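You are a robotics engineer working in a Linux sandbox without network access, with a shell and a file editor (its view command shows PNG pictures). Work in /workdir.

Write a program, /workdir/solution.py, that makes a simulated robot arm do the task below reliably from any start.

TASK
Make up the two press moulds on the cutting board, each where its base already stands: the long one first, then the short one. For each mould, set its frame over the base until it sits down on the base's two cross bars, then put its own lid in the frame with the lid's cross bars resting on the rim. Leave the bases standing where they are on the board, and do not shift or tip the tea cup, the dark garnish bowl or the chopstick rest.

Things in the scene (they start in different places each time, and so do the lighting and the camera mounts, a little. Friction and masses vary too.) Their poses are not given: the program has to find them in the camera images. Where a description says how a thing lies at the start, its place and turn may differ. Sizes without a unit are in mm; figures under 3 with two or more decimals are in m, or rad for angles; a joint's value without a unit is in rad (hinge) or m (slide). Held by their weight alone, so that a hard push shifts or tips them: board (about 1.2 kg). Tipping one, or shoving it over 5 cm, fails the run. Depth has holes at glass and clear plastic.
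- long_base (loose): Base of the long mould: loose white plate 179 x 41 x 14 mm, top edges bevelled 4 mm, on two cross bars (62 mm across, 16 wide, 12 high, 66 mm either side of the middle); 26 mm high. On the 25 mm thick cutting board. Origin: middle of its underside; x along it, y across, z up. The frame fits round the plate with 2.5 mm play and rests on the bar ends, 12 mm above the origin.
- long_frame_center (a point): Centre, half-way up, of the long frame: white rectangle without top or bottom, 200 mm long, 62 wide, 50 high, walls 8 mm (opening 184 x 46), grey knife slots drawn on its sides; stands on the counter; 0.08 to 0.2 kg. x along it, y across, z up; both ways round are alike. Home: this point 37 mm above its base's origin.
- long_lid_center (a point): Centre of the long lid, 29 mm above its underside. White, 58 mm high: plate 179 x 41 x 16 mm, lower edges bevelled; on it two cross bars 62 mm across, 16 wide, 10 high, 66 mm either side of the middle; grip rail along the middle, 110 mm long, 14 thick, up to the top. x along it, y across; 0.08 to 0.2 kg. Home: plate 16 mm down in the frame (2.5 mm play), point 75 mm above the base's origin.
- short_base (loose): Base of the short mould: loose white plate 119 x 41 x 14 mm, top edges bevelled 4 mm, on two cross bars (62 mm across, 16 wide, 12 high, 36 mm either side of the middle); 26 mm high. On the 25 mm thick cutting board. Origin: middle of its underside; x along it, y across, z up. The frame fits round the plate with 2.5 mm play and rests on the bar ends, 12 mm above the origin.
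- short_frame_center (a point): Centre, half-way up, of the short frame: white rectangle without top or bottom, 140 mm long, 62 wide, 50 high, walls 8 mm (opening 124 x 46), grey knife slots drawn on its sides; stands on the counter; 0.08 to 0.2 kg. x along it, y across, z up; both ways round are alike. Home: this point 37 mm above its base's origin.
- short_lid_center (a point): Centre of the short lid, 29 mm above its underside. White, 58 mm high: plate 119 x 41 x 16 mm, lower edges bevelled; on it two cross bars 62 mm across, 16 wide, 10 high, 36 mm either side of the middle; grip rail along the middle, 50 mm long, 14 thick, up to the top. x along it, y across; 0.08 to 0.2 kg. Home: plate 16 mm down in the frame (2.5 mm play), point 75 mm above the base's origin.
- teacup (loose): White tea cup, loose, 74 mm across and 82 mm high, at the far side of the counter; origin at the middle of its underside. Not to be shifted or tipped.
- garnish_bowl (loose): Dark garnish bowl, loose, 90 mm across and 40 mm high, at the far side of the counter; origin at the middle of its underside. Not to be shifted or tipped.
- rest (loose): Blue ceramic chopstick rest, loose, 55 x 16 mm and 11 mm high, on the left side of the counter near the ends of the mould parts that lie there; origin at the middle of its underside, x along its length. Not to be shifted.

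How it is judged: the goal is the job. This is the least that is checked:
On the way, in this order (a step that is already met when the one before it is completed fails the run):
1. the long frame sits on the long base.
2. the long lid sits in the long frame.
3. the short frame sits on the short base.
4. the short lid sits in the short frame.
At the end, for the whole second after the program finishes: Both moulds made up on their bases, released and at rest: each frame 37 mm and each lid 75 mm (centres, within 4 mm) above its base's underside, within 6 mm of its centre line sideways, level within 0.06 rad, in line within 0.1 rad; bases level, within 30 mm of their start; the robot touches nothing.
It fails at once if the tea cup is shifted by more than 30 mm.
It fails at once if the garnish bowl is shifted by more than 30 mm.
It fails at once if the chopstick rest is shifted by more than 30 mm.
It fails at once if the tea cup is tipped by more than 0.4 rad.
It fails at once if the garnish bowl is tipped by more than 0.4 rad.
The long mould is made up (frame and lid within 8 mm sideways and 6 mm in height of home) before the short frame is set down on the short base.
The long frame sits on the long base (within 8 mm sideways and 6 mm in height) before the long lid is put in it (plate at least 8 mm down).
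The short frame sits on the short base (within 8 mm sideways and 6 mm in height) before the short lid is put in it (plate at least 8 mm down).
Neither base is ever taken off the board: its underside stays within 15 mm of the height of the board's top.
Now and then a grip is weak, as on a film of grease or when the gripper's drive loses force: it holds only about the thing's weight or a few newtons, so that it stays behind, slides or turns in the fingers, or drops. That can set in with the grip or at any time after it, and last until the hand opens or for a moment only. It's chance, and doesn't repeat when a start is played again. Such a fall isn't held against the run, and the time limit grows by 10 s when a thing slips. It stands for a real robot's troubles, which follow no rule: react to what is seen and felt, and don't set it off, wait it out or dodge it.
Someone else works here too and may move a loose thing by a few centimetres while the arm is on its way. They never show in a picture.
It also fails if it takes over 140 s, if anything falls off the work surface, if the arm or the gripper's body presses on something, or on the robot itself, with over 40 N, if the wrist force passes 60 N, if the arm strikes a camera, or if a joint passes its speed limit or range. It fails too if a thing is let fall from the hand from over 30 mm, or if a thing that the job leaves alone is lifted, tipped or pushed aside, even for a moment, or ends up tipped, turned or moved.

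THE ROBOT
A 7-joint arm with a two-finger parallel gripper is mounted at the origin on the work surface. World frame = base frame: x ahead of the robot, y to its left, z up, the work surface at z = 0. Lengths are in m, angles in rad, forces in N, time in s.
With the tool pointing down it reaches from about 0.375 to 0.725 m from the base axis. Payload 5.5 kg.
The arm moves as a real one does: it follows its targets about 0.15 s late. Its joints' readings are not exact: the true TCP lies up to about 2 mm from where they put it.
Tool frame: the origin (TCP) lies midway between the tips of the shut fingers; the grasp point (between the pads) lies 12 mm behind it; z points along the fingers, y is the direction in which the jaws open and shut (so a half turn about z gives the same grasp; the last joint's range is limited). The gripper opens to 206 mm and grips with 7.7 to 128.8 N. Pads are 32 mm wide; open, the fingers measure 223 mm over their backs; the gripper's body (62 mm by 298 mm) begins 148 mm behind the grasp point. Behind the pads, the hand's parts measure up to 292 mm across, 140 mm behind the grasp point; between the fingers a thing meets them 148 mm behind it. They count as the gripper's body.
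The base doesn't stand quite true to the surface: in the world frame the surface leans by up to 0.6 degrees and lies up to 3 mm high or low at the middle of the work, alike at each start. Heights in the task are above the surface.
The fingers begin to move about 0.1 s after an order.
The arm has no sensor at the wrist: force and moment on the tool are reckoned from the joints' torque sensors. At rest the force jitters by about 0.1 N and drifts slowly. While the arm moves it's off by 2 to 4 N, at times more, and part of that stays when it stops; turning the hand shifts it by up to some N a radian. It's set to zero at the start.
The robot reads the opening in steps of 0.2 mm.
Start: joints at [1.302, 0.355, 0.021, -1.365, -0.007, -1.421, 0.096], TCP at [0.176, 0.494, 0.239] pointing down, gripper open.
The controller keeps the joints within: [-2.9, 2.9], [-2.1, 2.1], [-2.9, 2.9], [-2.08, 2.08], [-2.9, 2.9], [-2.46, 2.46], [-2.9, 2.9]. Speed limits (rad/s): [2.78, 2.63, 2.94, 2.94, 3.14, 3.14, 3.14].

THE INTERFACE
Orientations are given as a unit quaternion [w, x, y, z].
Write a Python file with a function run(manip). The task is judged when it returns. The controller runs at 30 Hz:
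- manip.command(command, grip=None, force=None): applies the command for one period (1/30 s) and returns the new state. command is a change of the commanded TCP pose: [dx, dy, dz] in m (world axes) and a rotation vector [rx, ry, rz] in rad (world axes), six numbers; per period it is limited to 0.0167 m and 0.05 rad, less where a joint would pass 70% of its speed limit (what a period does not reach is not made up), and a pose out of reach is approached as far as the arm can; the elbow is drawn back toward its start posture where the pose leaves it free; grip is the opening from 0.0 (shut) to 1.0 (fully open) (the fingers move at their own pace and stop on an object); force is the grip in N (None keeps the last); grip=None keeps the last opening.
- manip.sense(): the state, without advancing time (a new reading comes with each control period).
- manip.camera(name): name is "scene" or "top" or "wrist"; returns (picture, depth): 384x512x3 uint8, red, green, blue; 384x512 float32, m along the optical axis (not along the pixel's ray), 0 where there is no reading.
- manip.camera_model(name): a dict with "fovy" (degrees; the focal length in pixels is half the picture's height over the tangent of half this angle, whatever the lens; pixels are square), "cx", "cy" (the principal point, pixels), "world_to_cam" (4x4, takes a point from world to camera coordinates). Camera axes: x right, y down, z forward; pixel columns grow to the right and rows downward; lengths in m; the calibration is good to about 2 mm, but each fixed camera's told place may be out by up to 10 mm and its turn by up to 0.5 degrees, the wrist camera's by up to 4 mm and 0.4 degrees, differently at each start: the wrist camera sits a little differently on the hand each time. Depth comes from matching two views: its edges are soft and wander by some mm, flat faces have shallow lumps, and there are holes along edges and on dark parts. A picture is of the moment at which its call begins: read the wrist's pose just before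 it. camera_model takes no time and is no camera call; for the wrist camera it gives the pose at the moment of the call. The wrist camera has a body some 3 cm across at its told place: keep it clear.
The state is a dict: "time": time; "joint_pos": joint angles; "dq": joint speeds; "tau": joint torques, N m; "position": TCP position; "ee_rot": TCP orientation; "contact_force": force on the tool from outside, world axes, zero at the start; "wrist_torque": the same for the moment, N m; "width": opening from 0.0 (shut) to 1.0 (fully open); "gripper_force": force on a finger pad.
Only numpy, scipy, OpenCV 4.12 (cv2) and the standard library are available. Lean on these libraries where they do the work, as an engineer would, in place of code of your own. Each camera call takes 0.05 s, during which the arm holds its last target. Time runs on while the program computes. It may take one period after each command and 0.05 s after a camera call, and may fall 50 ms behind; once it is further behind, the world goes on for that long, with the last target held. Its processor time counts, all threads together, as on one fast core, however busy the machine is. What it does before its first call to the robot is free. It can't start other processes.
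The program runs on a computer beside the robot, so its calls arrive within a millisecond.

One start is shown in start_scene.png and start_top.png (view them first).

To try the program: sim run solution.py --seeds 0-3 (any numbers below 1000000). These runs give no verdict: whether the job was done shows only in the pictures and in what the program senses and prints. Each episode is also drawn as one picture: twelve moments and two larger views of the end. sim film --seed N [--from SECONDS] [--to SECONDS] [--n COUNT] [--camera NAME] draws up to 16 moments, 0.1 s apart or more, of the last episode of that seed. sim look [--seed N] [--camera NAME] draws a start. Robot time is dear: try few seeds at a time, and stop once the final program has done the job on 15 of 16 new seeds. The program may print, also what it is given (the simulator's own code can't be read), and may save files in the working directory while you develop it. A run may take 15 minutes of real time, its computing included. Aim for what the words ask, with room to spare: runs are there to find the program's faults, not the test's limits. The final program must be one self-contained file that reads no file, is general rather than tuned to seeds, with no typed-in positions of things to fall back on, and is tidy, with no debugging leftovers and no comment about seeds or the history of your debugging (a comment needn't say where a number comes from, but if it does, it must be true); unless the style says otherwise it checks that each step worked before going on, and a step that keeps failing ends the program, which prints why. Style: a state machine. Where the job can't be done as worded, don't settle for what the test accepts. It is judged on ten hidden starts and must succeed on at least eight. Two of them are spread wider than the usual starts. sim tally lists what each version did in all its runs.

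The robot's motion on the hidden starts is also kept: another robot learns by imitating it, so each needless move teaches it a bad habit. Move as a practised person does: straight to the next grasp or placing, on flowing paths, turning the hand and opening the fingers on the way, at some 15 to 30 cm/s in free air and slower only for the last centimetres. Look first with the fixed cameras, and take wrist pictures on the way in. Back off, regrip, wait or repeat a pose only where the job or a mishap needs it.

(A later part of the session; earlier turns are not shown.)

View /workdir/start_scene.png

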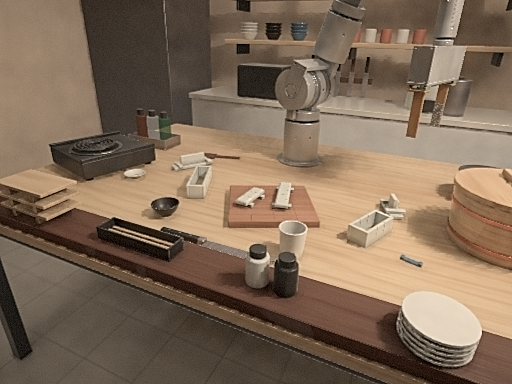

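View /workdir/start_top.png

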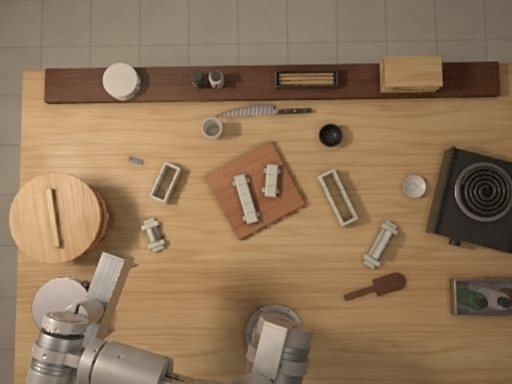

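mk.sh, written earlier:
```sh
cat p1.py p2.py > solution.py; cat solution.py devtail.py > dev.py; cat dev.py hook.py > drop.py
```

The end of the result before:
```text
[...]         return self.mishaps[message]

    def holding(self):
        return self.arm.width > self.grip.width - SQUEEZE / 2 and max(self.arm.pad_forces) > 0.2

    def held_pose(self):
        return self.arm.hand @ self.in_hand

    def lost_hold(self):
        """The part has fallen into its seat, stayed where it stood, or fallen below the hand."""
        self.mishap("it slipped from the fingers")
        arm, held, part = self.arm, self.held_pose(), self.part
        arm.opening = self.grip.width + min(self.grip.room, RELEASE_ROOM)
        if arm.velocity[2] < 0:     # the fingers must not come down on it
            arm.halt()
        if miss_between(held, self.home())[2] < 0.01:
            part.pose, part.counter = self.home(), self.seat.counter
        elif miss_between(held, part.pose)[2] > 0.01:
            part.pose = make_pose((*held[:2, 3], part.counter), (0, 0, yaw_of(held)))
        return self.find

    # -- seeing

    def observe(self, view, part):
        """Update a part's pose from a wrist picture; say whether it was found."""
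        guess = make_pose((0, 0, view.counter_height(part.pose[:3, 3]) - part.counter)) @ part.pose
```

```bash
cd /workdir && sh mk.sh && wc -l solution.py && sim run solution.py --seeds 200-203 2>&1 | tail -40
```

```text
1181 solution.py
seed 200: ran (30.17 s, 0.34 s of it while the program computed)
  peaks (forces smoothed over 0.04 s; joint_speed as a share of its limit): {'wrist_N': 16.89, 'joint_speed': 0.31}
  printed:
    both moulds are made up
seed 201: ran (32.57 s, 0.23 s of it while the program computed)
  peaks (forces smoothed over 0.04 s; joint_speed as a share of its limit): {'wrist_N': 13.7, 'joint_speed': 0.44}
  printed:
    both moulds are made up
seed 202: ran (33.32 s, 0.34 s of it while the program computed)
  peaks (forces smoothed over 0.04 s; joint_speed as a share of its limit): {'wrist_N': 23.35, 'joint_speed': 0.39}
  printed:
    11.4 s, long lid: it slipped from the fingers
    both moulds are made up
seed 203: ran (34.16 s, 0.34 s of it while the program computed)
  peaks (forces smoothed over 0.04 s; joint_speed as a share of its limit): {'wrist_N': 3.53, 'joint_speed': 0.4}; upsets: ['long_frame was moved 23 mm at 3.8 s']
  printed:
    both moulds are made up
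seed 200 drawn, picture: /workdir/pics/film_50_200.png
seed 201 drawn, picture: /workdir/pics/film_50_201.png
seed 202 drawn, picture: /workdir/pics/film_50_202.png
seed 203 drawn, picture: /workdir/pics/film_50_203.png
4 run
```

```bash
cd /workdir && sim run solution.py --seeds 204-207 2>&1 | tail -40
```

View /workdir/pics/film_50_202.png

```text
seed 204: ran (32.37 s, 0.38 s of it while the program computed)
  peaks (forces smoothed over 0.04 s; joint_speed as a share of its limit): {'wrist_N': 21.91, 'joint_speed': 0.26}
  printed:
    both moulds are made up
seed 205: ran (33.8 s, 0.67 s of it while the program computed)
  peaks (forces smoothed over 0.04 s; joint_speed as a share of its limit): {'wrist_N': 25.78, 'joint_speed': 0.47}; upsets: ['long_frame was moved 21 mm at 4.0 s']
  printed:
    both moulds are made up
seed 206: ran (32.37 s, 0.31 s of it while the program computed)
  peaks (forces smoothed over 0.04 s; joint_speed as a share of its limit): {'wrist_N': 23.99, 'joint_speed': 0.32}; upsets: ['long_frame was moved 22 mm at 3.9 s']
  printed:
    both moulds are made up
seed 207: ran (35.27 s, 0.27 s of it while the program computed)
  peaks (forces smoothed over 0.04 s; joint_speed as a share of its limit): {'wrist_N': 28.1, 'joint_speed': 0.5}; upsets: ['long_frame was moved 16 mm at 3.4 s']
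  printed:
    12.9 s, long lid: it slipped from the fingers
    both moulds are made up
seed 204 drawn, picture: /workdir/pics/film_54_204.png
seed 205 drawn, picture: /workdir/pics/film_54_205.png
seed 206 drawn, picture: /workdir/pics/film_54_206.png
seed 207 drawn, picture: /workdir/pics/film_54_207.png
4 run
```

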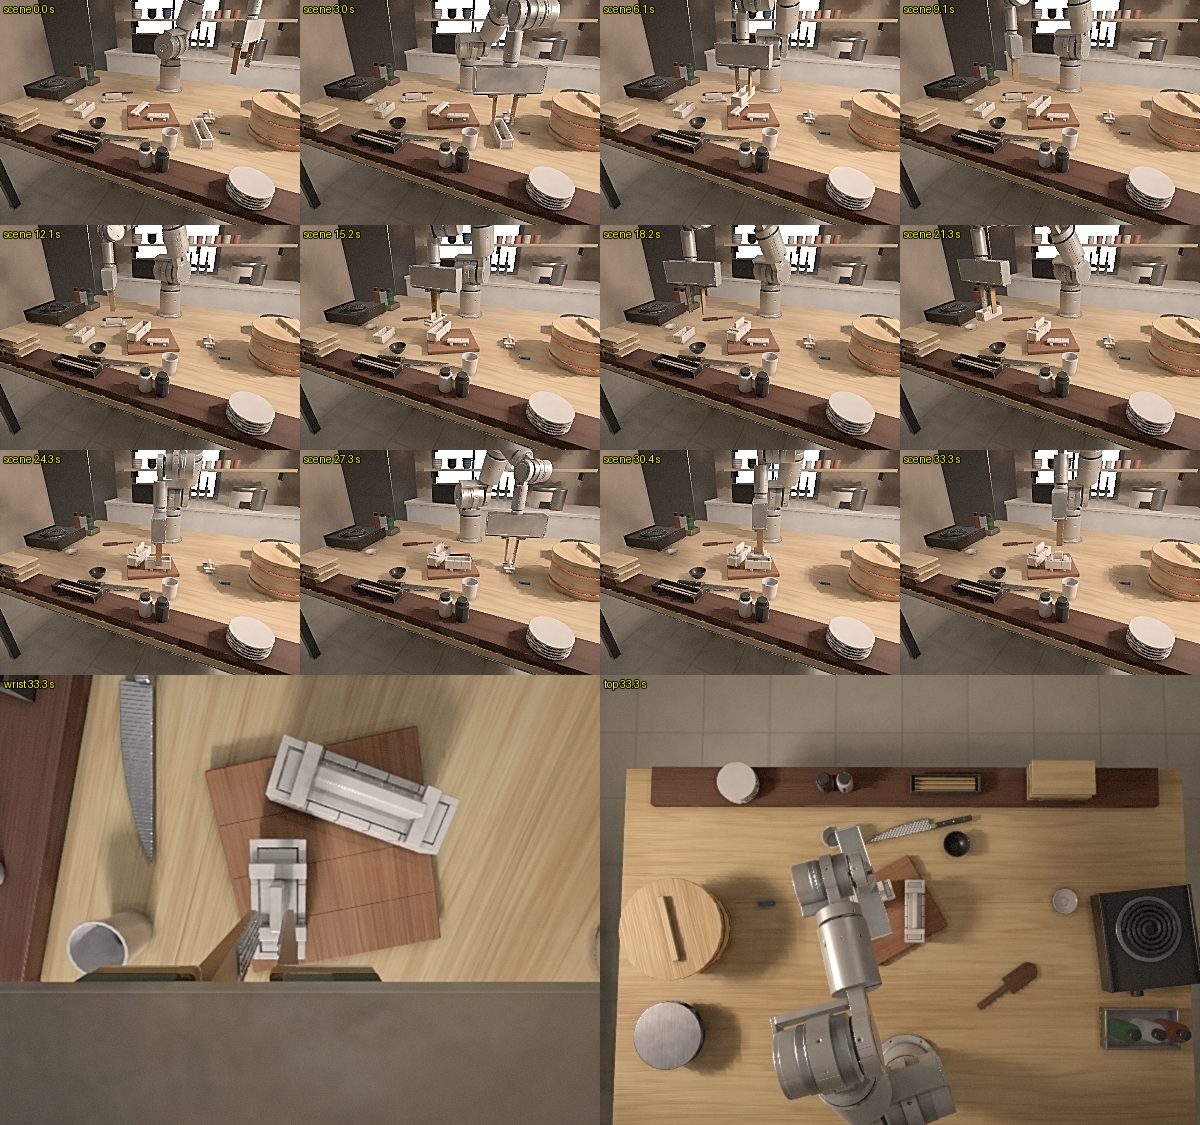

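```bash
cd /workdir && sim run solution.py --seeds 208-211 2>&1 | tail -40; sim run solution.py --seeds 212-215 2>&1 | tail -40
```

```text
seed 208: ran (30.91 s, 0.34 s of it while the program computed)
  peaks (forces smoothed over 0.04 s; joint_speed as a share of its limit): {'wrist_N': 9.07, 'joint_speed': 0.52}
  printed:
    both moulds are made up
seed 209: ran (34.03 s, 0.36 s of it while the program computed)
  peaks (forces smoothed over 0.04 s; joint_speed as a share of its limit): {'wrist_N': 20.33, 'joint_speed': 0.43}
  printed:
    both moulds are made up
seed 210: ran (32.77 s, 0.38 s of it while the program computed)
  peaks (forces smoothed over 0.04 s; joint_speed as a share of its limit): {'wrist_N': 25.92, 'joint_speed': 0.35}; upsets: ['long_frame was moved 23 mm at 3.5 s']
  printed:
    both moulds are made up
seed 211: ran (32.22 s, 0.4 s of it while the program computed)
  peaks (forces smoothed over 0.04 s; joint_speed as a share of its limit): {'wrist_N': 22.49, 'joint_speed': 0.27}; upsets: ['long_frame was moved 22 mm at 2.1 s']
  printed:
    both moulds are made up
seed 208 drawn, picture: /workdir/pics/film_58_208.png
seed 209 drawn, picture: /workdir/pics/film_58_209.png
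seed 210 drawn, picture: /workdir/pics/film_58_210.png
seed 211 drawn, picture: /workdir/pics/film_58_211.png
4 run
seed 212: ran (32.76 s, 0.42 s of it while the program computed)
  peaks (forces smoothed over 0.04 s; joint_speed as a share of its limit): {'wrist_N': 24.89, 'joint_speed': 0.31}
  printed:
    both moulds are made up
seed 213: ran (33.37 s, 0.45 s of it while the program computed)
  peaks (forces smoothed over 0.04 s; joint_speed as a share of its limit): {'wrist_N': 26.45, 'joint_speed': 0.48}
  printed:
    both moulds are made up
seed 214: ran (31.97 s, 0.53 s of it while the program computed)
  peaks (forces smoothed over 0.04 s; joint_speed as a share of its limit): {'wrist_N': 26.04, 'joint_speed': 0.43}; upsets: ['long_frame was moved 24 mm at 1.7 s']
  printed:
    both moulds are made up
seed 215: ran (30.16 s, 0.46 s of it while the program computed)
  peaks (forces smoothed over 0.04 s; joint_speed as a share of its limit): {'wrist_N': 23.13, 'joint_speed': 0.54}; upsets: ['long_frame was moved 25 mm at 1.4 s']
  printed:
    both moulds are made up
seed 212 drawn, picture: /workdir/pics/film_62_212.png
seed 213 drawn, picture: /workdir/pics/film_62_213.png
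seed 214 drawn, picture: /workdir/pics/film_62_214.png
seed 215 drawn, picture: /workdir/pics/film_62_215.png
4 run
```

```bash
cd /workdir && python3 -c "
import cv2,glob,numpy as np
for name,seeds in (('m1',range(200,208)),('m2',range(208,216))):
    T=[]
    for s in seeds:
        im=cv2.imread(sorted(glob.glob(f'pics/film_*_{s}.png'))[-1])
        w=im[675:990,60:540].copy()
        sc=cv2.resize(im[450+70:450+160,900+90:900+220],(455,315),interpolation=cv2.INTER_CUBIC)
        t=np.hstack([w,sc]); cv2.putText(t,str(s),(5,20),0,.7,(0,255,255),2); T.append(t)
    cv2.imwrite(f'pics/{name}.png',np.vstack([np.hstack(T[i:i+2]) for i in range(0,8,2)]))
"; sim tally | tail -40
```

View /workdir/pics/m1.png

View /workdir/pics/m2.png

```text
version 1, cap.py: 8 runs, on seeds 0-7; peak wrist force 0 N, highest fall 0 mm, largest shift of a thing to be left alone 0 mm
version 2, exp.py: 1 runs, on seeds 0; peak wrist force 44 N, highest fall 0 mm, largest shift of a thing to be left alone 0 mm
version 3, dev.py: 1 runs, on seeds 0; peak wrist force 31 N, highest fall 0 mm, largest shift of a thing to be left alone 0 mm
version 4, dev.py: 4 runs, on seeds 1-4; peak wrist force 32 N, highest fall 0 mm, largest shift of a thing to be left alone 0 mm
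version 5, dev.py: 8 runs, on seeds 5-12; peak wrist force 27 N, highest fall 0 mm, largest shift of a thing to be left alone 1 mm
version 6, drop.py: 4 runs, on seeds 20-23; peak wrist force 40 N, highest fall 68 mm, largest shift of a thing to be left alone 62 mm
version 7, drop.py: 4 runs, on seeds 20-23; peak wrist force 42 N, highest fall 90 mm, largest shift of a thing to be left alone 30 mm
version 8, drop.py: 4 runs, on seeds 24-27; peak wrist force 60 N, highest fall 69 mm, largest shift of a thing to be left alone 66 mm
version 9, drop.py: 4 runs, on seeds 25-28; peak wrist force 76 N, highest fall 91 mm, largest shift of a thing to be left alone 9 mm
version 10, drop.py: 4 runs, on seeds 30-33; peak wrist force 26 N, highest fall 78 mm, largest shift of a thing to be left alone 92 mm
version 11, dev.py: 4 runs, on seeds 107-108,113,118; peak wrist force 28 N, highest fall 0 mm, largest shift of a thing to be left alone 0 mm
version 12, solution.py as it stands: 16 runs, on seeds 200-215; peak wrist force 28 N, highest fall 0 mm, largest shift of a thing to be left alone 1 mm
```

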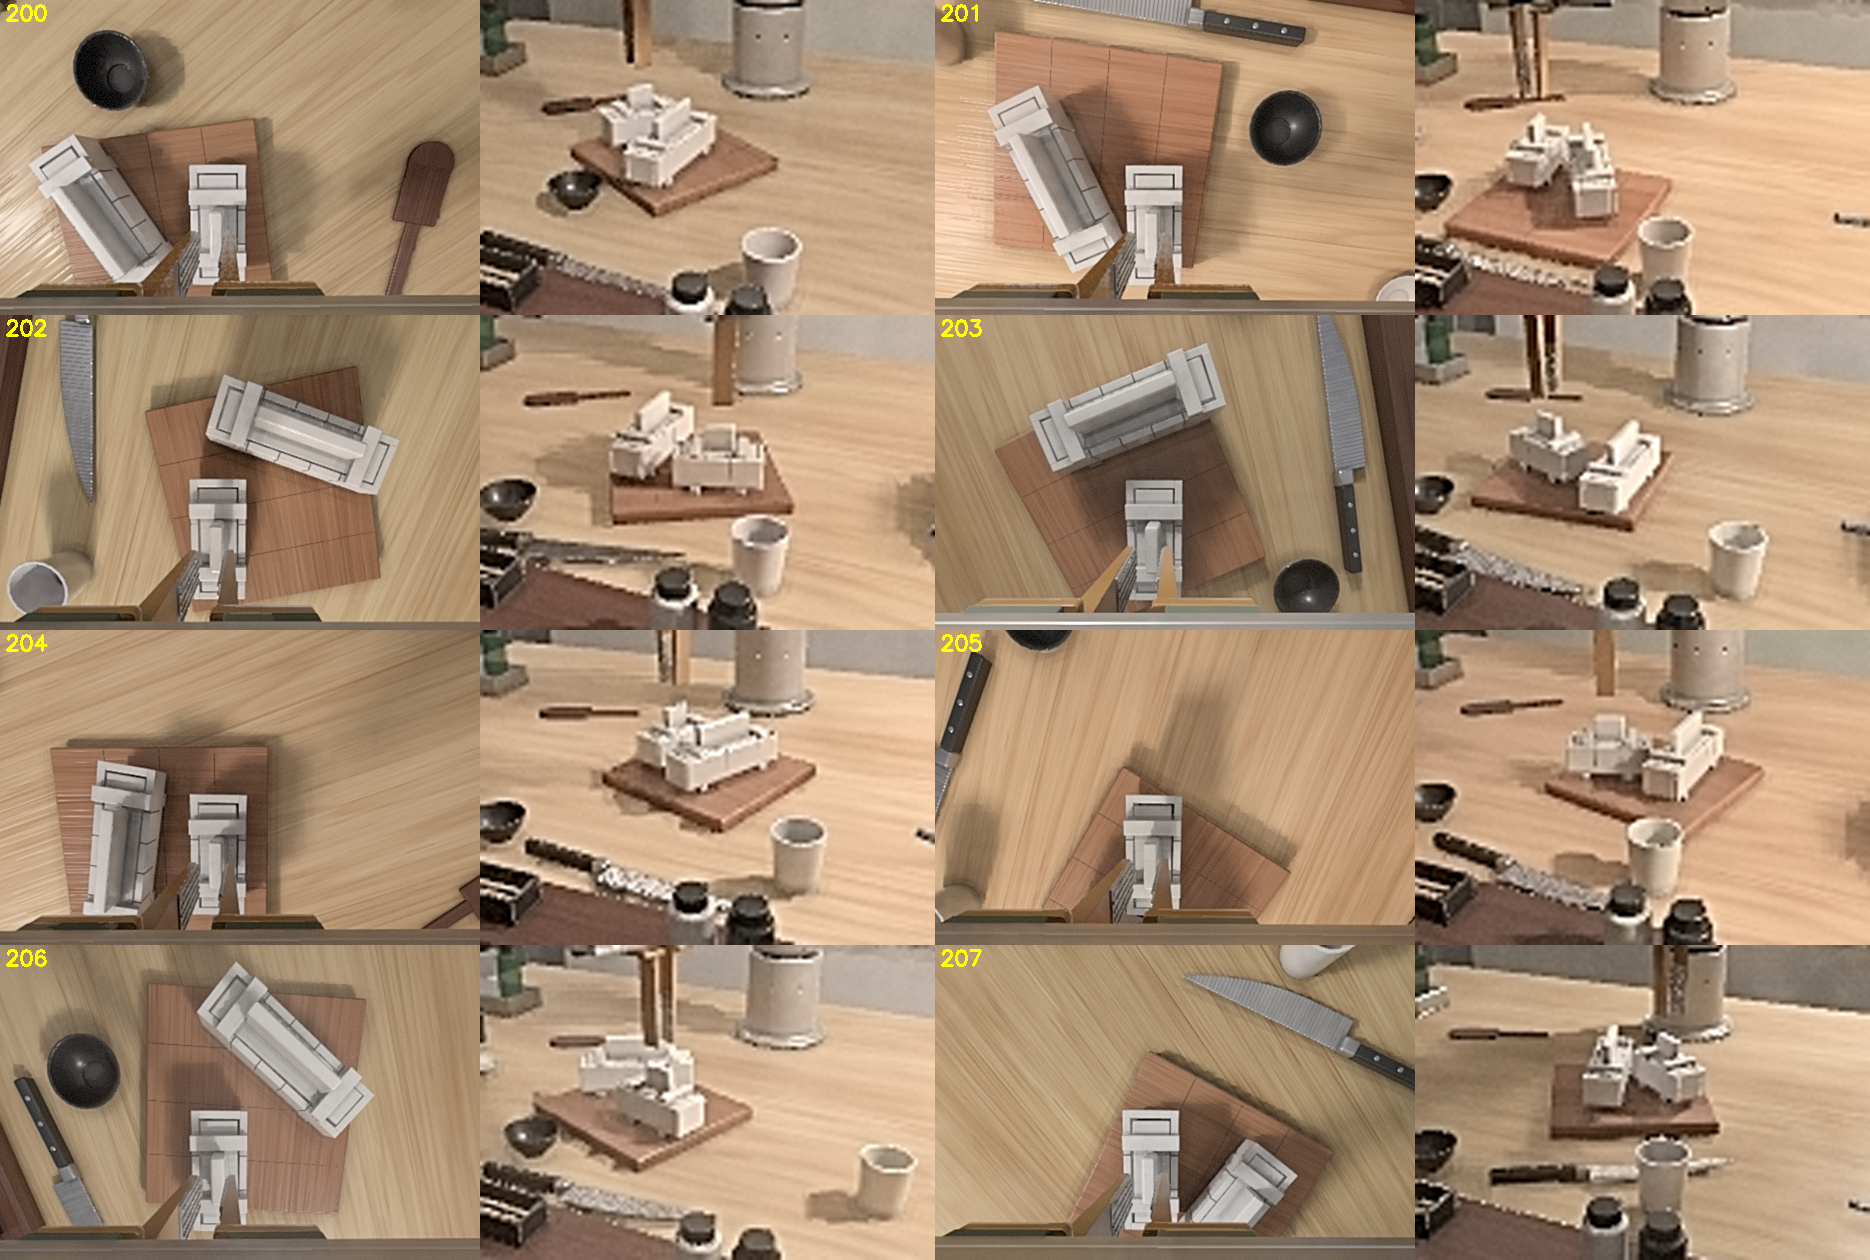

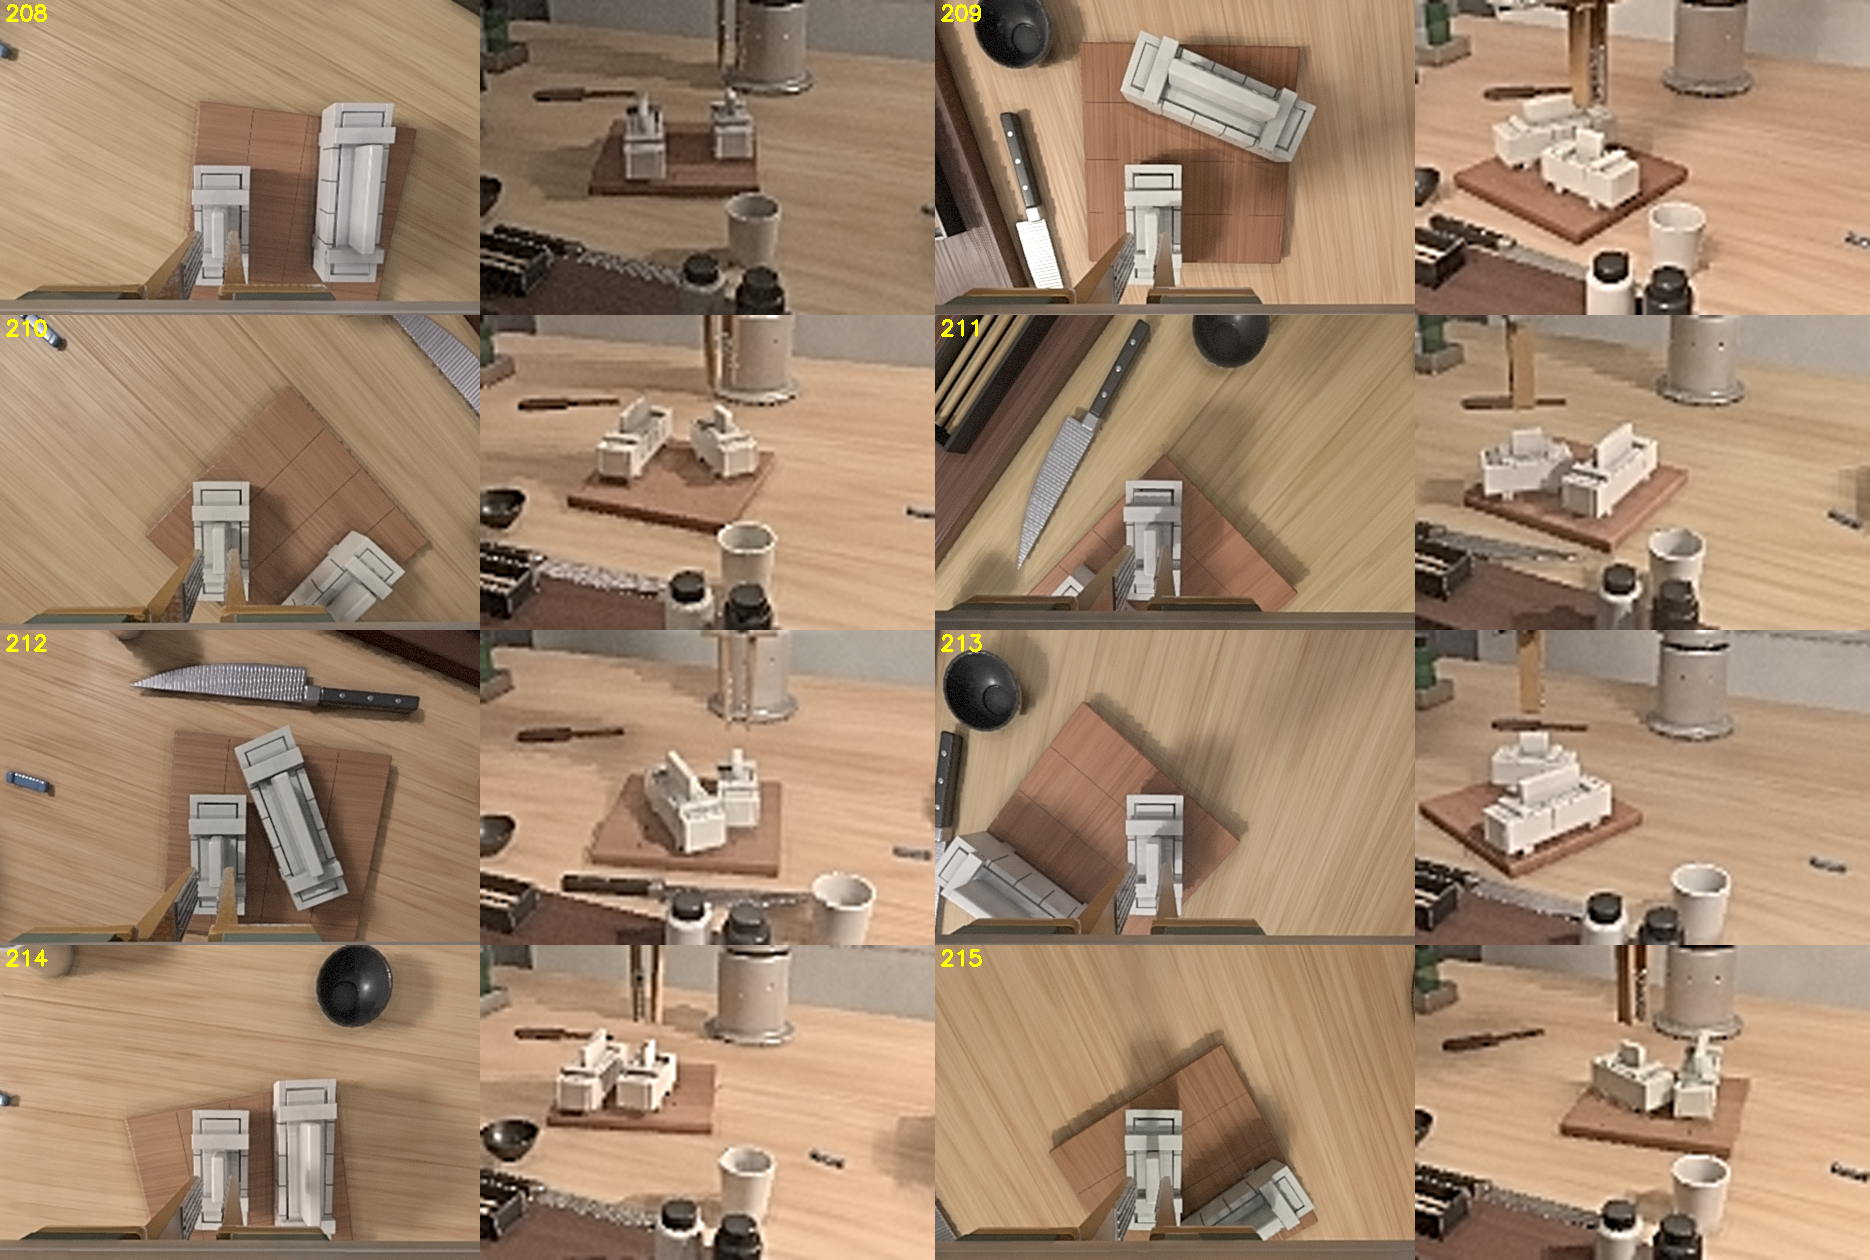

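```bash
cd /workdir && grep -nE "^import|^from|open\(|seed|debug|TODO|pickle" solution.py; sed -n 1,30p solution.py; ls pics/film_*_3[0-3].png; grep -l "seed 3[0-3]: ran" /tmp/bash_jobs.*/*/stdout 2>/dev/null | xargs -r cat | cut -c1-260 | head -70
```

```bash
cd /workdir && python3 -c "
import cv2,glob,numpy as np
R=[]
for s in range(30,34):
    im=cv2.imread(sorted(glob.glob(f'pics/film_*_{s}.png'))[-1])
    a=cv2.resize(im[40:200,0:300],(750,400),interpolation=cv2.INTER_CUBIC);b=cv2.resize(im[490:650,900:1200],(750,400),interpolation=cv2.INTER_CUBIC)
    t=np.hstack([a,b]);cv2.putText(t,str(s),(5,20),0,.7,(0,255,255),2);R.append(t)
cv2.imwrite('pics/m3.png',np.vstack(R))"
```

View /workdir/pics/m3.png

```text
10:import itertools
11:from collections import Counter, deque, namedtuple
13:import cv2
14:import numpy as np
15:from scipy.sparse.csgraph import connected_components
16:from scipy.spatial import KDTree
17:from scipy.spatial.transform import Rotation
"""Make up two press moulds: frame over base, lid into frame, long mould first.

The overhead camera gives a rough layout. Wrist depth pictures taken on the way
refine each goal, and show the part in the hand together with its seat, so that
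the camera's mounting error cancels when the part is set down.

Poses are 4x4 matrices. A part's origin is the middle of its underside, x along
it, z up. The hand's pose is the tool frame turned so that its z points up too.
"""
import itertools
from collections import Counter, deque, namedtuple

import cv2
import numpy as np
from scipy.sparse.csgraph import connected_components
from scipy.spatial import KDTree
from scipy.spatial.transform import Rotation

cv2.setNumThreads(1)

# ---------------------------------------------------------------- geometry

UPRIGHT = np.diag([1.0, -1.0, -1.0, 1.0])      # tool frame <-> hand frame
HALF_TURN = np.diag([-1.0, -1.0, 1.0, 1.0])


def make_pose(position=(0, 0, 0), rotvec=(0, 0, 0)):
    pose = np.eye(4)
    pose[:3, :3] = cv2.Rodrigues(np.array(rotvec, float))[0]
    pose[:3, 3] = position
pics/film_42_30.png
pics/film_42_31.png
pics/film_42_32.png
pics/film_42_33.png
```

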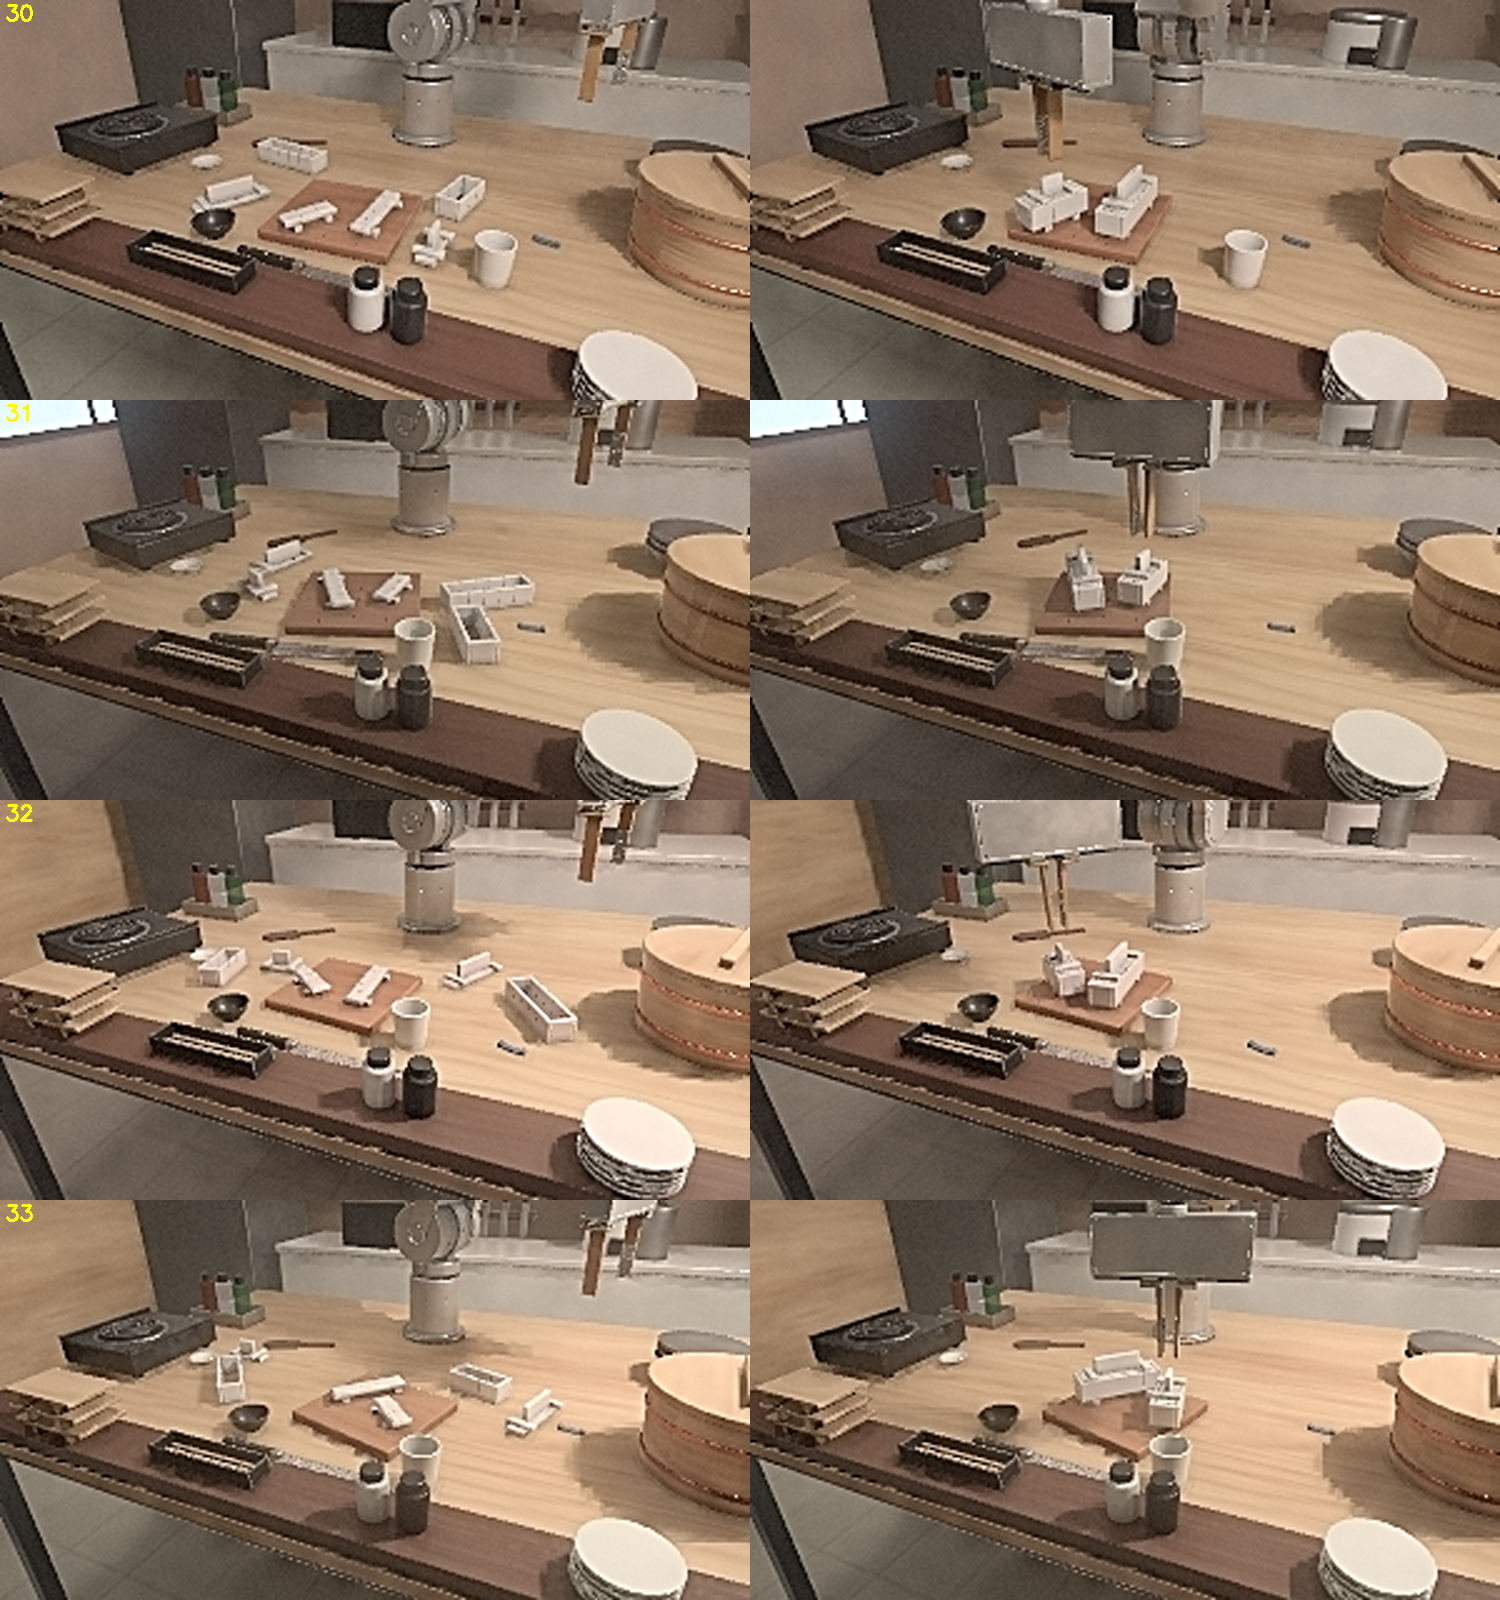

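```bash
cd /workdir && sed -n '/^class Job/,$p' solution.py; sim film --seed 33 --n 16 --camera scene
```

```text
class Job:
    """The state machine. Each state is a method that returns the next state.

    survey, then for each part: approach -> grasp -> carry -> set_down -> release; finish.
    After a mishap: regrip, step_back, put_down, find.
    """

    def __init__(self):
        self.parts, self.steps = [], deque()
        for size, length in MOULDS:
            base, frame, lid = (Part(size, kind, length) for kind in ("base", "frame", "lid"))
            self.parts += [base, frame, lid]
            self.steps += [(frame, base), (lid, frame)]
        self.arm = None
        self.grip = None
        self.in_hand = None     # pose of the held part in the hand's frame
        self.obstacles = NO_POINTS
        self.mishaps = Counter()

    def run(self, manip):
        self.arm = Arm(manip)
        state = self.survey
        while state:
            state = state()

    # -- the usual states

    def survey(self):
        """Find the parts with the overhead camera, and check the wrist camera against the pads."""
        arm = self.arm
        arm.camera_shift = -camera_side_error(arm.look(), arm.hand, arm.width)
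        for attempt in range(3):
            if attempt:     # the hand may be in the way: swing it further from the work
                self.move_to(make_pose(rotvec=(0, 0, 0.2 * np.sign(arm.target[1, 3]))) @ arm.target)
            for part, pose in survey_layout(arm.look("top"), self.parts).items():
                part.pose = pose
            missing = [part.name for part in self.parts if part.pose is None]
            if not missing:
                return self.approach
        raise Abort("the overhead camera does not show the " + ", ".join(missing))

    def approach(self):
        """Bring the open fingers round the part, correcting by wrist pictures on the way in."""
        arm, part = self.arm, self.part
        self.choose_way_round(part)
        self.grip = choose_grip(part, self.obstacles, arm.target)
        route = Route(arm, self.clearing_height())
        next_look = 0.19        # distance still to go at which the next picture is due
        lined_up = False
        for _ in self.periods(f"reaching for the {part.name}"):
            grasp, top = part.pose @ self.grip.pose, part.top()
            above = arm.height - grasp[2, 3]
            goal = grasp @ make_pose((0, 0, np.clip(above / grasp[2, 2], 0, 0.08)))
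            miss = miss_between(arm.target, goal)[2]
            way = miss + max(arm.height - top, 0)
            if route.freedom == 1:
                arm.opening = self.grip.width + self.grip.room
                if way < next_look:
                    view = arm.look()
                    seen = self.observe(view, part)
                    if seen:
                        self.note_obstacles(view)
                        self.grip = choose_grip(part, self.obstacles, arm.target)
                    if way > LAST_LOOK:
                        next_look = LAST_LOOK if seen else max(way - 0.05, LAST_LOOK)
                    elif seen:
                        next_look = 0
                    else:
                        self.mishap("it is not where it was")
                        return self.find
                    continue
            if above < 0.002 and miss < 0.002:
                return self.grasp
            if arm.hand[2, 3] < top + 0.01 and arm.push > KNOCK_FORCE:
                arm.halt()
                self.mishap("the fingers ran into something")
                return self.find
            lined_up = lined_up or (not next_look and miss < 0.004)
            creep = 0.07 if tilt_of(grasp) < 0.1 else 0.03
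            route.step(goal, max(part.counter + CRUISE_EMPTY, top + 0.03),
                       grasp[2, 3] if lined_up else top + 0.012,
                       sink=creep + braking_speed(arm.height - top - 0.012, 0.35))

    def grasp(self):
        """Close gently, and check that the pads hold the part."""
        arm, part, grip = self.arm, self.part, self.grip
        goal = part.pose @ grip.pose
        height, widths = goal[2, 3], deque(maxlen=3)
        for _ in self.periods(f"gripping the {part.name}"):
            slack = arm.opening - grip.width
            arm.opening = max(arm.opening - np.clip(slack / 4, 0.0018, 0.005), grip.width - SQUEEZE)
            if slack < 0.008:   # the lift sets in early, so that the pads do not press the part down
                height = min(height + 0.0003, goal[2, 3] + 0.003)
            arm.steer(goal, height)
            widths.append(arm.width)
            if slack < -0.004 and np.ptp(widths) < 0.0003:
                break
        if not self.holding() or arm.width > grip.width + grip.room - 0.003:
            self.mishap("the grip missed")
            return self.find
        self.in_hand = np.linalg.inv(arm.hand) @ part.pose
        self.obstacles = NO_POINTS
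        if part.first_place is None:
            part.first_place = make_pose((*part.pose[:2, 3], part.counter), (0, 0, yaw_of(part.pose)))
        if grip.by_ends:
            self.mishap("it has to be stood upright in the clear first")
            return self.put_down
        return self.carry

    def carry(self):
        """Take the part over its seat, watching both, and bring it down to the seat's top."""
        arm, part, seat = self.arm, self.part, self.seat
        self.choose_way_round(seat)
        cruise = self.carrying_height()
        route = Route(arm, arm.height + max(cruise - part.pose[2, 3] - 0.048, 0.01))
        looks = deque((np.inf, 0.09, 0.003))    # misses at which pictures are due
        seat_seen = False
        for _ in self.periods(f"carrying the {part.name}"):
            if not self.holding():
                return self.lost_hold()
            barely_lifted = route.freedom == 0 and self.held_pose()[2, 3] < part.pose[2, 3] + 0.008
            if barely_lifted and arm.pad_forces[-1] < 0.6 * GRIP_FORCE:
                self.mishap("the grip feels weak")
                return self.regrip
            goal = self.home() @ np.linalg.inv(self.in_hand)
            miss = miss_between(arm.target, goal)[2]
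            under_way = route.freedom == 1 and (np.linalg.norm(arm.velocity[:2]) > 0.12 or miss < 0.05)
            if looks and miss < looks[0] and under_way:
                looks = deque(mark for mark in looks if mark <= miss)
                view = arm.look()
                held_seen = self.observe_held(view)
                if miss < 0.1:
                    if self.observe(view, seat):
                        seat_seen = True
                    elif miss > 0.03:
                        looks.appendleft(miss - 0.025)
                askew = tilt_of(self.in_hand) > 0.3 or not within_reach(goal)
                if askew or not (looks or held_seen):
                    self.mishap("it is not held square")
                    return self.put_down
                if not (looks or seat_seen):
                    self.mishap("its seat is hidden")
                    return self.step_back
                continue
            entry = goal[2, 3] + seat.shape.top - REST_HEIGHT[part.kind]
            lined_up = not looks and miss_between(arm.hand, goal)[2] < 0.003
            if lined_up and arm.height < entry + 0.006:
                return self.set_down
            hang = -height_range(part.shape.boxes, self.in_hand)[0]
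            route.step(goal, cruise + hang, goal[2, 3] if lined_up else entry + 0.004,
                       sink=0.04 + braking_speed(arm.height - entry - 0.006, 0.2))

    def set_down(self):
        """Lower the part into its seat, feeling for a catch."""
        arm = self.arm
        goal = self.home() @ np.linalg.inv(self.in_hand)
        for _ in self.periods(f"setting down the {self.part.name}"):
            short = arm.hand[2, 3] - goal[2, 3]
            if arm.push > TOUCH_FORCE:
                arm.halt()
                if short < 0.004:
                    return self.release
                self.part.pose = self.held_pose()
                return self.carry if self.mishap("it caught on its seat") % 2 else self.put_down
            if not self.holding():
                return self.lost_hold()
            if short < 0.0012:
                return self.release
            arm.steer(goal, goal[2, 3],
                      sink=np.clip(braking_speed(arm.height - goal[2, 3], 0.15), 0.01, 0.04))

    def release(self):
        """Open, and check on the way up that the part sits at home."""
        arm, part = self.arm, self.part
        arm.opening = self.grip.width + RELEASE_ROOM
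        for _ in self.periods("opening the fingers"):
            arm.drive()
            if arm.width > self.grip.width + 0.002:
                break
        part.pose, part.counter = self.home(), self.seat.counter
        self.back_out(0.08, part.top() - 0.012)
        if self.observe(arm.look(), part) and self.at_home():
            return self.next_part()
        self.mishap("it does not sit at home")
        return self.find

    def finish(self):
        """Lift the hand clear of the moulds."""
        clear = self.clearing_height() + 0.04
        self.back_out(clear - self.arm.height + 0.001, clear)
        print("both moulds are made up")

    # -- the states after a mishap

    def regrip(self):
        """Let the barely lifted part stand again, and open the fingers for a fresh grip."""
        arm, part, grip = self.arm, self.part, self.grip
        goal = part.pose @ grip.pose
        arm.halt()
        for _ in self.periods(f"regripping the {part.name}"):
            if arm.hand[2, 3] < goal[2, 3] + 0.006:
                arm.opening = grip.width + grip.room
            if arm.width > grip.width + grip.room - 0.003:
                break
            arm.steer(goal, goal[2, 3], sink=0.05)
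        seen = self.observe(arm.look(), part)
        moved = miss_between(goal, part.pose @ grip.pose)[2] > 0.005
        return self.grasp if seen and not moved else self.find

    def step_back(self):
        """Move the held part aside, so that the way in shows its seat again."""
        side = 0.11 * (-1) ** sum(self.mishaps.values())
        self.move_to(self.lookout(self.seat, (-0.03, side)))
        self.observe(self.arm.look(), self.seat)
        self.part.pose = self.held_pose()
        return self.carry

    def put_down(self):
        """Set the part, as upright as the hand can lean, on the free spot it first came from."""
        arm, part = self.arm, self.part
        goal, cruise = self.parking_pose(), part.counter + LOOKOUT
        route = Route(arm, min(cruise - 0.04, arm.height + 0.07))
        for _ in self.periods(f"putting down the {part.name}"):
            if not self.holding():
                return self.lost_hold()
            above = arm.hand[2, 3] - goal[2, 3]
            arrived = route.freedom == 1 and miss_between(arm.target, goal)[2] < 0.005
            if arrived and above < 0.045 and (arm.push > KNOCK_FORCE or above < -0.005):
                arm.halt()
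                part.pose = self.held_pose()
                return self.find
            route.step(goal, cruise, goal[2, 3] - 0.008 if arrived else cruise - 0.06,
                       sink=0.035 + braking_speed(arm.height - goal[2, 3] - 0.05))

    def find(self):
        """Open the hand and look for the part: first from here, then from above its last place."""
        arm, part = self.arm, self.part
        arm.opening = min(max(arm.opening, self.grip.width + RELEASE_ROOM), FULL_OPENING)
        for _ in self.periods("stopping"):
            arm.drive()
            if not arm.velocity.any() and arm.width > arm.opening - 0.003:
                break
        if tilt_of(arm.target) > 0.1:
            self.back_out(0.08, arm.height + 0.04)
        found = tilt_of(part.pose) < 0.1 and self.observe(arm.look(), part)
        for offset, reach in (((-0.05, 0.0), 0.15), ((-0.12, 0.07), 0.35), ((-0.04, -0.08), 0.35)):
            if found:
                break
            self.move_to(self.lookout(part, offset))
            view = arm.look()
            for other in self.parts:
                if other is not part:
                    self.observe(view, other)
            pose = find_anyhow(view, part.shape, self.stray_points(view, part, reach))
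            found = pose is not None
            if found:
                part.seen_at(pose, view)
                self.observe(view, part)
                self.obstacles = NO_POINTS
                self.note_obstacles(view)
        if not found:
            raise Abort(f"the {part.name} is nowhere to be seen")
        return self.next_part() if self.at_home() else self.approach

    # -- progress

    @property
    def part(self):
        return self.steps[0][0]

    @property
    def seat(self):
        return self.steps[0][1]

    def home(self):
        """Where the current part belongs. Its seat stands level, whatever a glimpse suggests."""
        seat = levelled(self.seat.pose, self.seat.shape.top, noise=np.inf)
        return seat @ make_pose((0, 0, REST_HEIGHT[self.part.kind]))

    def at_home(self):
        error = np.linalg.inv(self.home()) @ self.part.pose
        error[2, 3] -= self.part.counter - self.seat.counter
        return ((np.abs(error[:3, 3]) < (0.01, 0.01, 0.0035)).all()
                and tilt_of(error) < 0.04 and abs(error[1, 0]) < 0.09)

    def next_part(self):
        self.steps.popleft()
        self.obstacles = NO_POINTS
        return self.approach if self.steps else self.finish

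    def periods(self, doing):
        """Loop guard: one turn per control period, for a limited time."""
        deadline = self.arm.state["time"] + STATE_TIMEOUT
        while self.arm.state["time"] < deadline:
            yield
        raise Abort(f"timed out while {doing}")

    def mishap(self, what):
        """Count a failed step, and give up on one that keeps failing."""
        message = f"{self.part.name}: {what}"
        print(f"{self.arm.state['time']:.1f} s, {message}")
        self.mishaps[message] += 1
        if self.mishaps[message] > MAX_TRIES:
            raise Abort(f"{message}, again and again")
        return self.mishaps[message]

    def holding(self):
        return self.arm.width > self.grip.width - SQUEEZE / 2 and max(self.arm.pad_forces) > 0.2

    def held_pose(self):
        return self.arm.hand @ self.in_hand

    def lost_hold(self):
        """The part has fallen into its seat, stayed where it stood, or fallen below the hand."""
        self.mishap("it slipped from the fingers")
        arm, held, part = self.arm, self.held_pose(), self.part
        arm.opening = self.grip.width + min(self.grip.room, RELEASE_ROOM)
        if arm.velocity[2] < 0:     # the fingers must not come down on it
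            arm.halt()
        if miss_between(held, self.home())[2] < 0.01:
            part.pose, part.counter = self.home(), self.seat.counter
        elif miss_between(held, part.pose)[2] > 0.01:
            part.pose = make_pose((*held[:2, 3], part.counter), (0, 0, yaw_of(held)))
        return self.find

    # -- seeing

    def observe(self, view, part):
        """Update a part's pose from a wrist picture; say whether it was found."""
        guess = make_pose((0, 0, view.counter_height(part.pose[:3, 3]) - part.counter)) @ part.pose
        if tilt_of(guess) > 0.25:
            points = self.stray_points(view, part, 0.012)
            if len(points) < 100:
                return False
            pose, score = fit_points(view, part.shape, guess, points)
            found = score > MIN_SHARE
        else:
            pose, _, found = track(view, part.shape, guess)
        twins = [other for other in self.parts if other.kind == part.kind and other is not part]
        if not found or any(distance_to_segment(pose[:2, 3], *twin.axis()) < 0.03 for twin in twins):
            return False
        part.seen_at(pose, view)
        return True

    def observe_held(self, view):
        hand = self.arm.hand
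        fit = track_held(view, self.part.shape, hand, self.in_hand)
        if fit.sure:
            self.in_hand = levelled(np.linalg.inv(hand) @ fit.pose, 0.0)
        return fit.sure

    def surroundings(self, view, step):
        """Points and colours of what stands near the current part, without the hand itself."""
        points, colours = view.cloud(2, step)
        near = np.linalg.norm(points[:, :2] - self.part.pose[:2, 3], axis=1) < 0.4
        points, colours = points[near], colours[near]
        x, y, z = transform(np.linalg.inv(self.arm.hand), points).T
        fingers = (np.abs(x) < 0.03) & (np.abs(y) < self.arm.width / 2 + 0.035) & (z > -0.006)
        keep = ~fingers & (z < 0.12)
        return points[keep], colours[keep]

    def note_obstacles(self, view):
        """Add to the points that the hand must keep clear of when it takes the current part."""
        part, points = self.part, self.surroundings(view, 0.005)[0]
        distance = np.linalg.norm(points[:, :2] - part.pose[:2, 3], axis=1)
        height = points[:, 2] - part.counter
        in_the_way = np.where(distance < 0.13, height > 0.012, (height > 0.045) & (distance < 0.28))
        points = np.vstack([self.obstacles, points[in_the_way]])
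        self.obstacles = points[solid_distance(part.shape.boxes, part.pose, points) > 0.004]

    def stray_points(self, view, part, reach):
        """White points within `reach` of the part's last place that belong to no other part."""
        points, colours = self.surroundings(view, 0.012)
        red = redness(colours)
        points = points[(red < np.percentile(red, 70) - 0.08) & (points[:, 2] > part.counter + 0.012)]
        points = points[solid_distance(part.shape.boxes, part.pose, points) < reach]
        for other in self.parts:
            if other is not part:
                points = points[solid_distance(other.shape.boxes, other.pose, points) > 0.005]
        return points

    # -- planning

    def choose_way_round(self, first):
        """Of the two ways round at the next stop, take the one with least turning from here on."""
        ahead = [part for step in self.steps for part in step]
        ways = [(part.pose, part.pose @ HALF_TURN) for part in ahead[ahead.index(first):][:5]]
        first.pose = min(itertools.product(*ways),
                         key=lambda stops: turning_cost([self.arm.target, *stops]))[0]

    def clearing_height(self):
        """Height the fingertips must rise to before the empty hand moves sideways."""
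        place = self.arm.target[:2, 3]
        return max(part.top() + 0.003 - 0.6 * max(distance_to_segment(place, *part.axis()) - 0.04, 0)
                   for part in self.parts)

    def carrying_height(self):
        """Height for the part's underside that clears all that stands along its way."""
        start, end = self.part.pose, self.seat.pose
        turn, reach = wrap(yaw_of(end) - yaw_of(start)), self.part.shape.half[0] - 0.02
        swept = [start[:2, 3] + share * (end[:2, 3] - start[:2, 3])
                 + turned(np.array([x, 0]), yaw_of(start) + share * turn)
                 for share in np.linspace(0, 1, 15) for x in (-reach, 0, reach)]
        tops = []
        for other in self.parts:
            axis = other.axis()
            if other is not self.part and any(distance_to_segment(xy, *axis) < 0.075 for xy in swept):
                tops.append(other.top())
        return max(self.seat.counter + CRUISE_LOADED, max(tops) + HEADROOM)

    def parking_pose(self):
        """Hand pose that rests the held part on its first place, leaning no more than it can."""
        part, options = self.part, []
        for limit, spot in itertools.product((0.7, 0.5, 0.3, 0.0),
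                                             (part.first_place, part.first_place @ HALF_TURN)):
            hand = spot @ np.linalg.inv(self.in_hand)
            axis = np.cross(hand[:3, 2], (0, 0, 1))
            ease = axis / max(np.linalg.norm(axis), 1e-9) * max(tilt_of(hand) - limit, 0)
            hand[:3, :3] = make_pose(rotvec=ease)[:3, :3] @ hand[:3, :3]
            hand[2, 3] += spot[2, 3] - height_range(part.shape.boxes, hand @ self.in_hand)[0]
            cost = turning_cost([self.arm.target, hand]) + 50 * np.linalg.norm(ease)
            options.append((cost + IMPOSSIBLE * (not within_reach(hand)), hand))
        return min(options, key=lambda option: option[0])[1]

    def lookout(self, part, offset):
        """Upright hand pose high over a part, offset along the hand's own axes."""
        yaw = yaw_of(self.arm.target)
        place = part.pose[:2, 3] + turned(np.array(offset), yaw)
        radius = np.linalg.norm(place)
        place *= np.clip(radius, INNER_RADIUS, REACH[1] - 0.02) / radius
        return make_pose((*place, part.counter + LOOKOUT), (0, 0, yaw))

    # -- plain moves

    def back_out(self, distance, enough):
        """Draw the hand back along the fingers; return, still moving, above the height `enough`."""
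        start = self.arm.target.copy()
        for _ in self.periods("backing out"):
            if self.arm.height > enough:
                return
            along = (self.arm.height - start[2, 3]) / start[2, 2]
            lead = start @ make_pose((0, 0, min(along + 0.012, distance)))
            self.arm.steer(lead, start[2, 3] + distance * start[2, 2])

    def move_to(self, goal):
        """Rise, and take the hand to a pose in free air."""
        arm = self.arm
        route = Route(arm, goal[2, 3] - 0.045)
        for _ in self.periods("moving"):
            if miss_between(arm.hand, goal)[2] + abs(arm.hand[2, 3] - goal[2, 3]) < 0.01:
                return
            route.step(goal, goal[2, 3], goal[2, 3])


def run(manip):
    try:
        Job().run(manip)
    except Abort as reason:
        print(f"stopped: {reason}")
picture: /workdir/pics/part_1_33.png
```

View /workdir/pics/part_1_33.png

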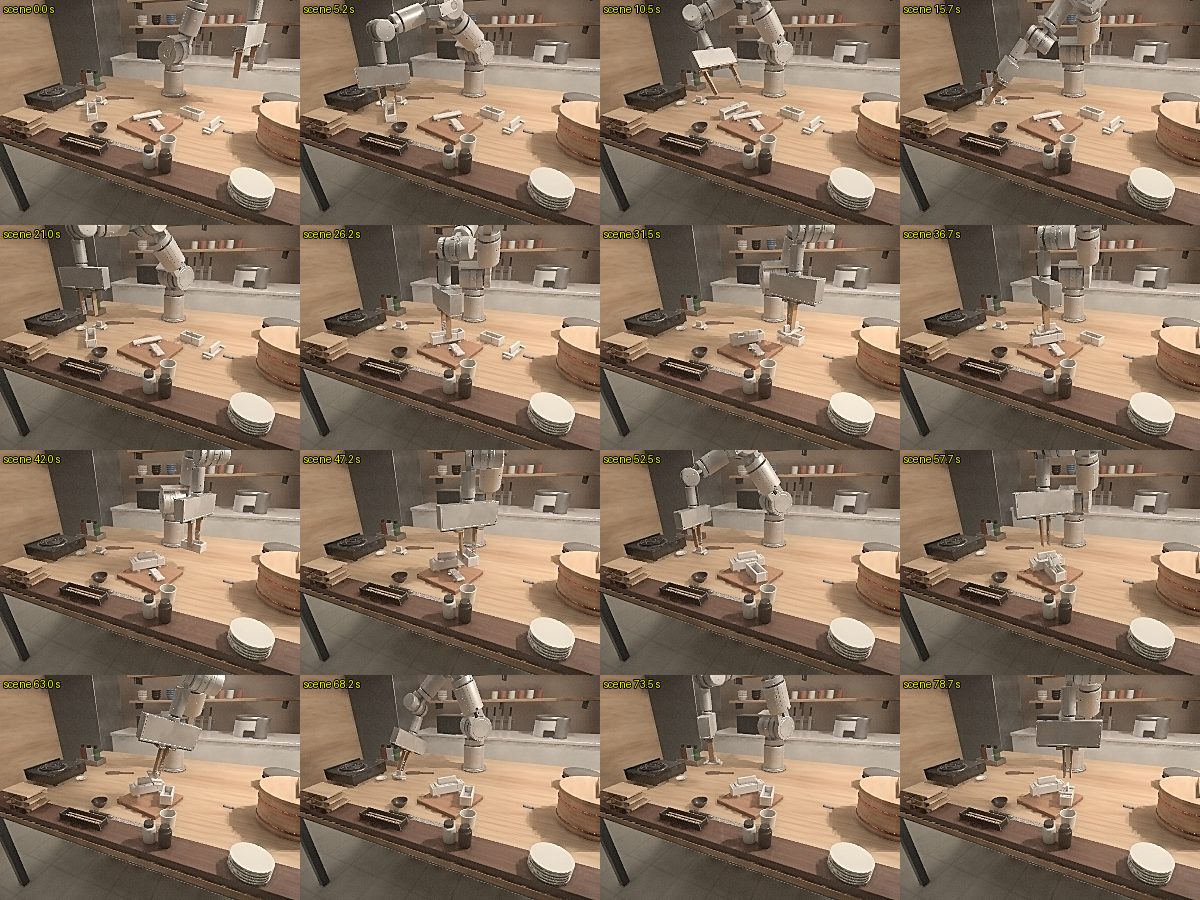

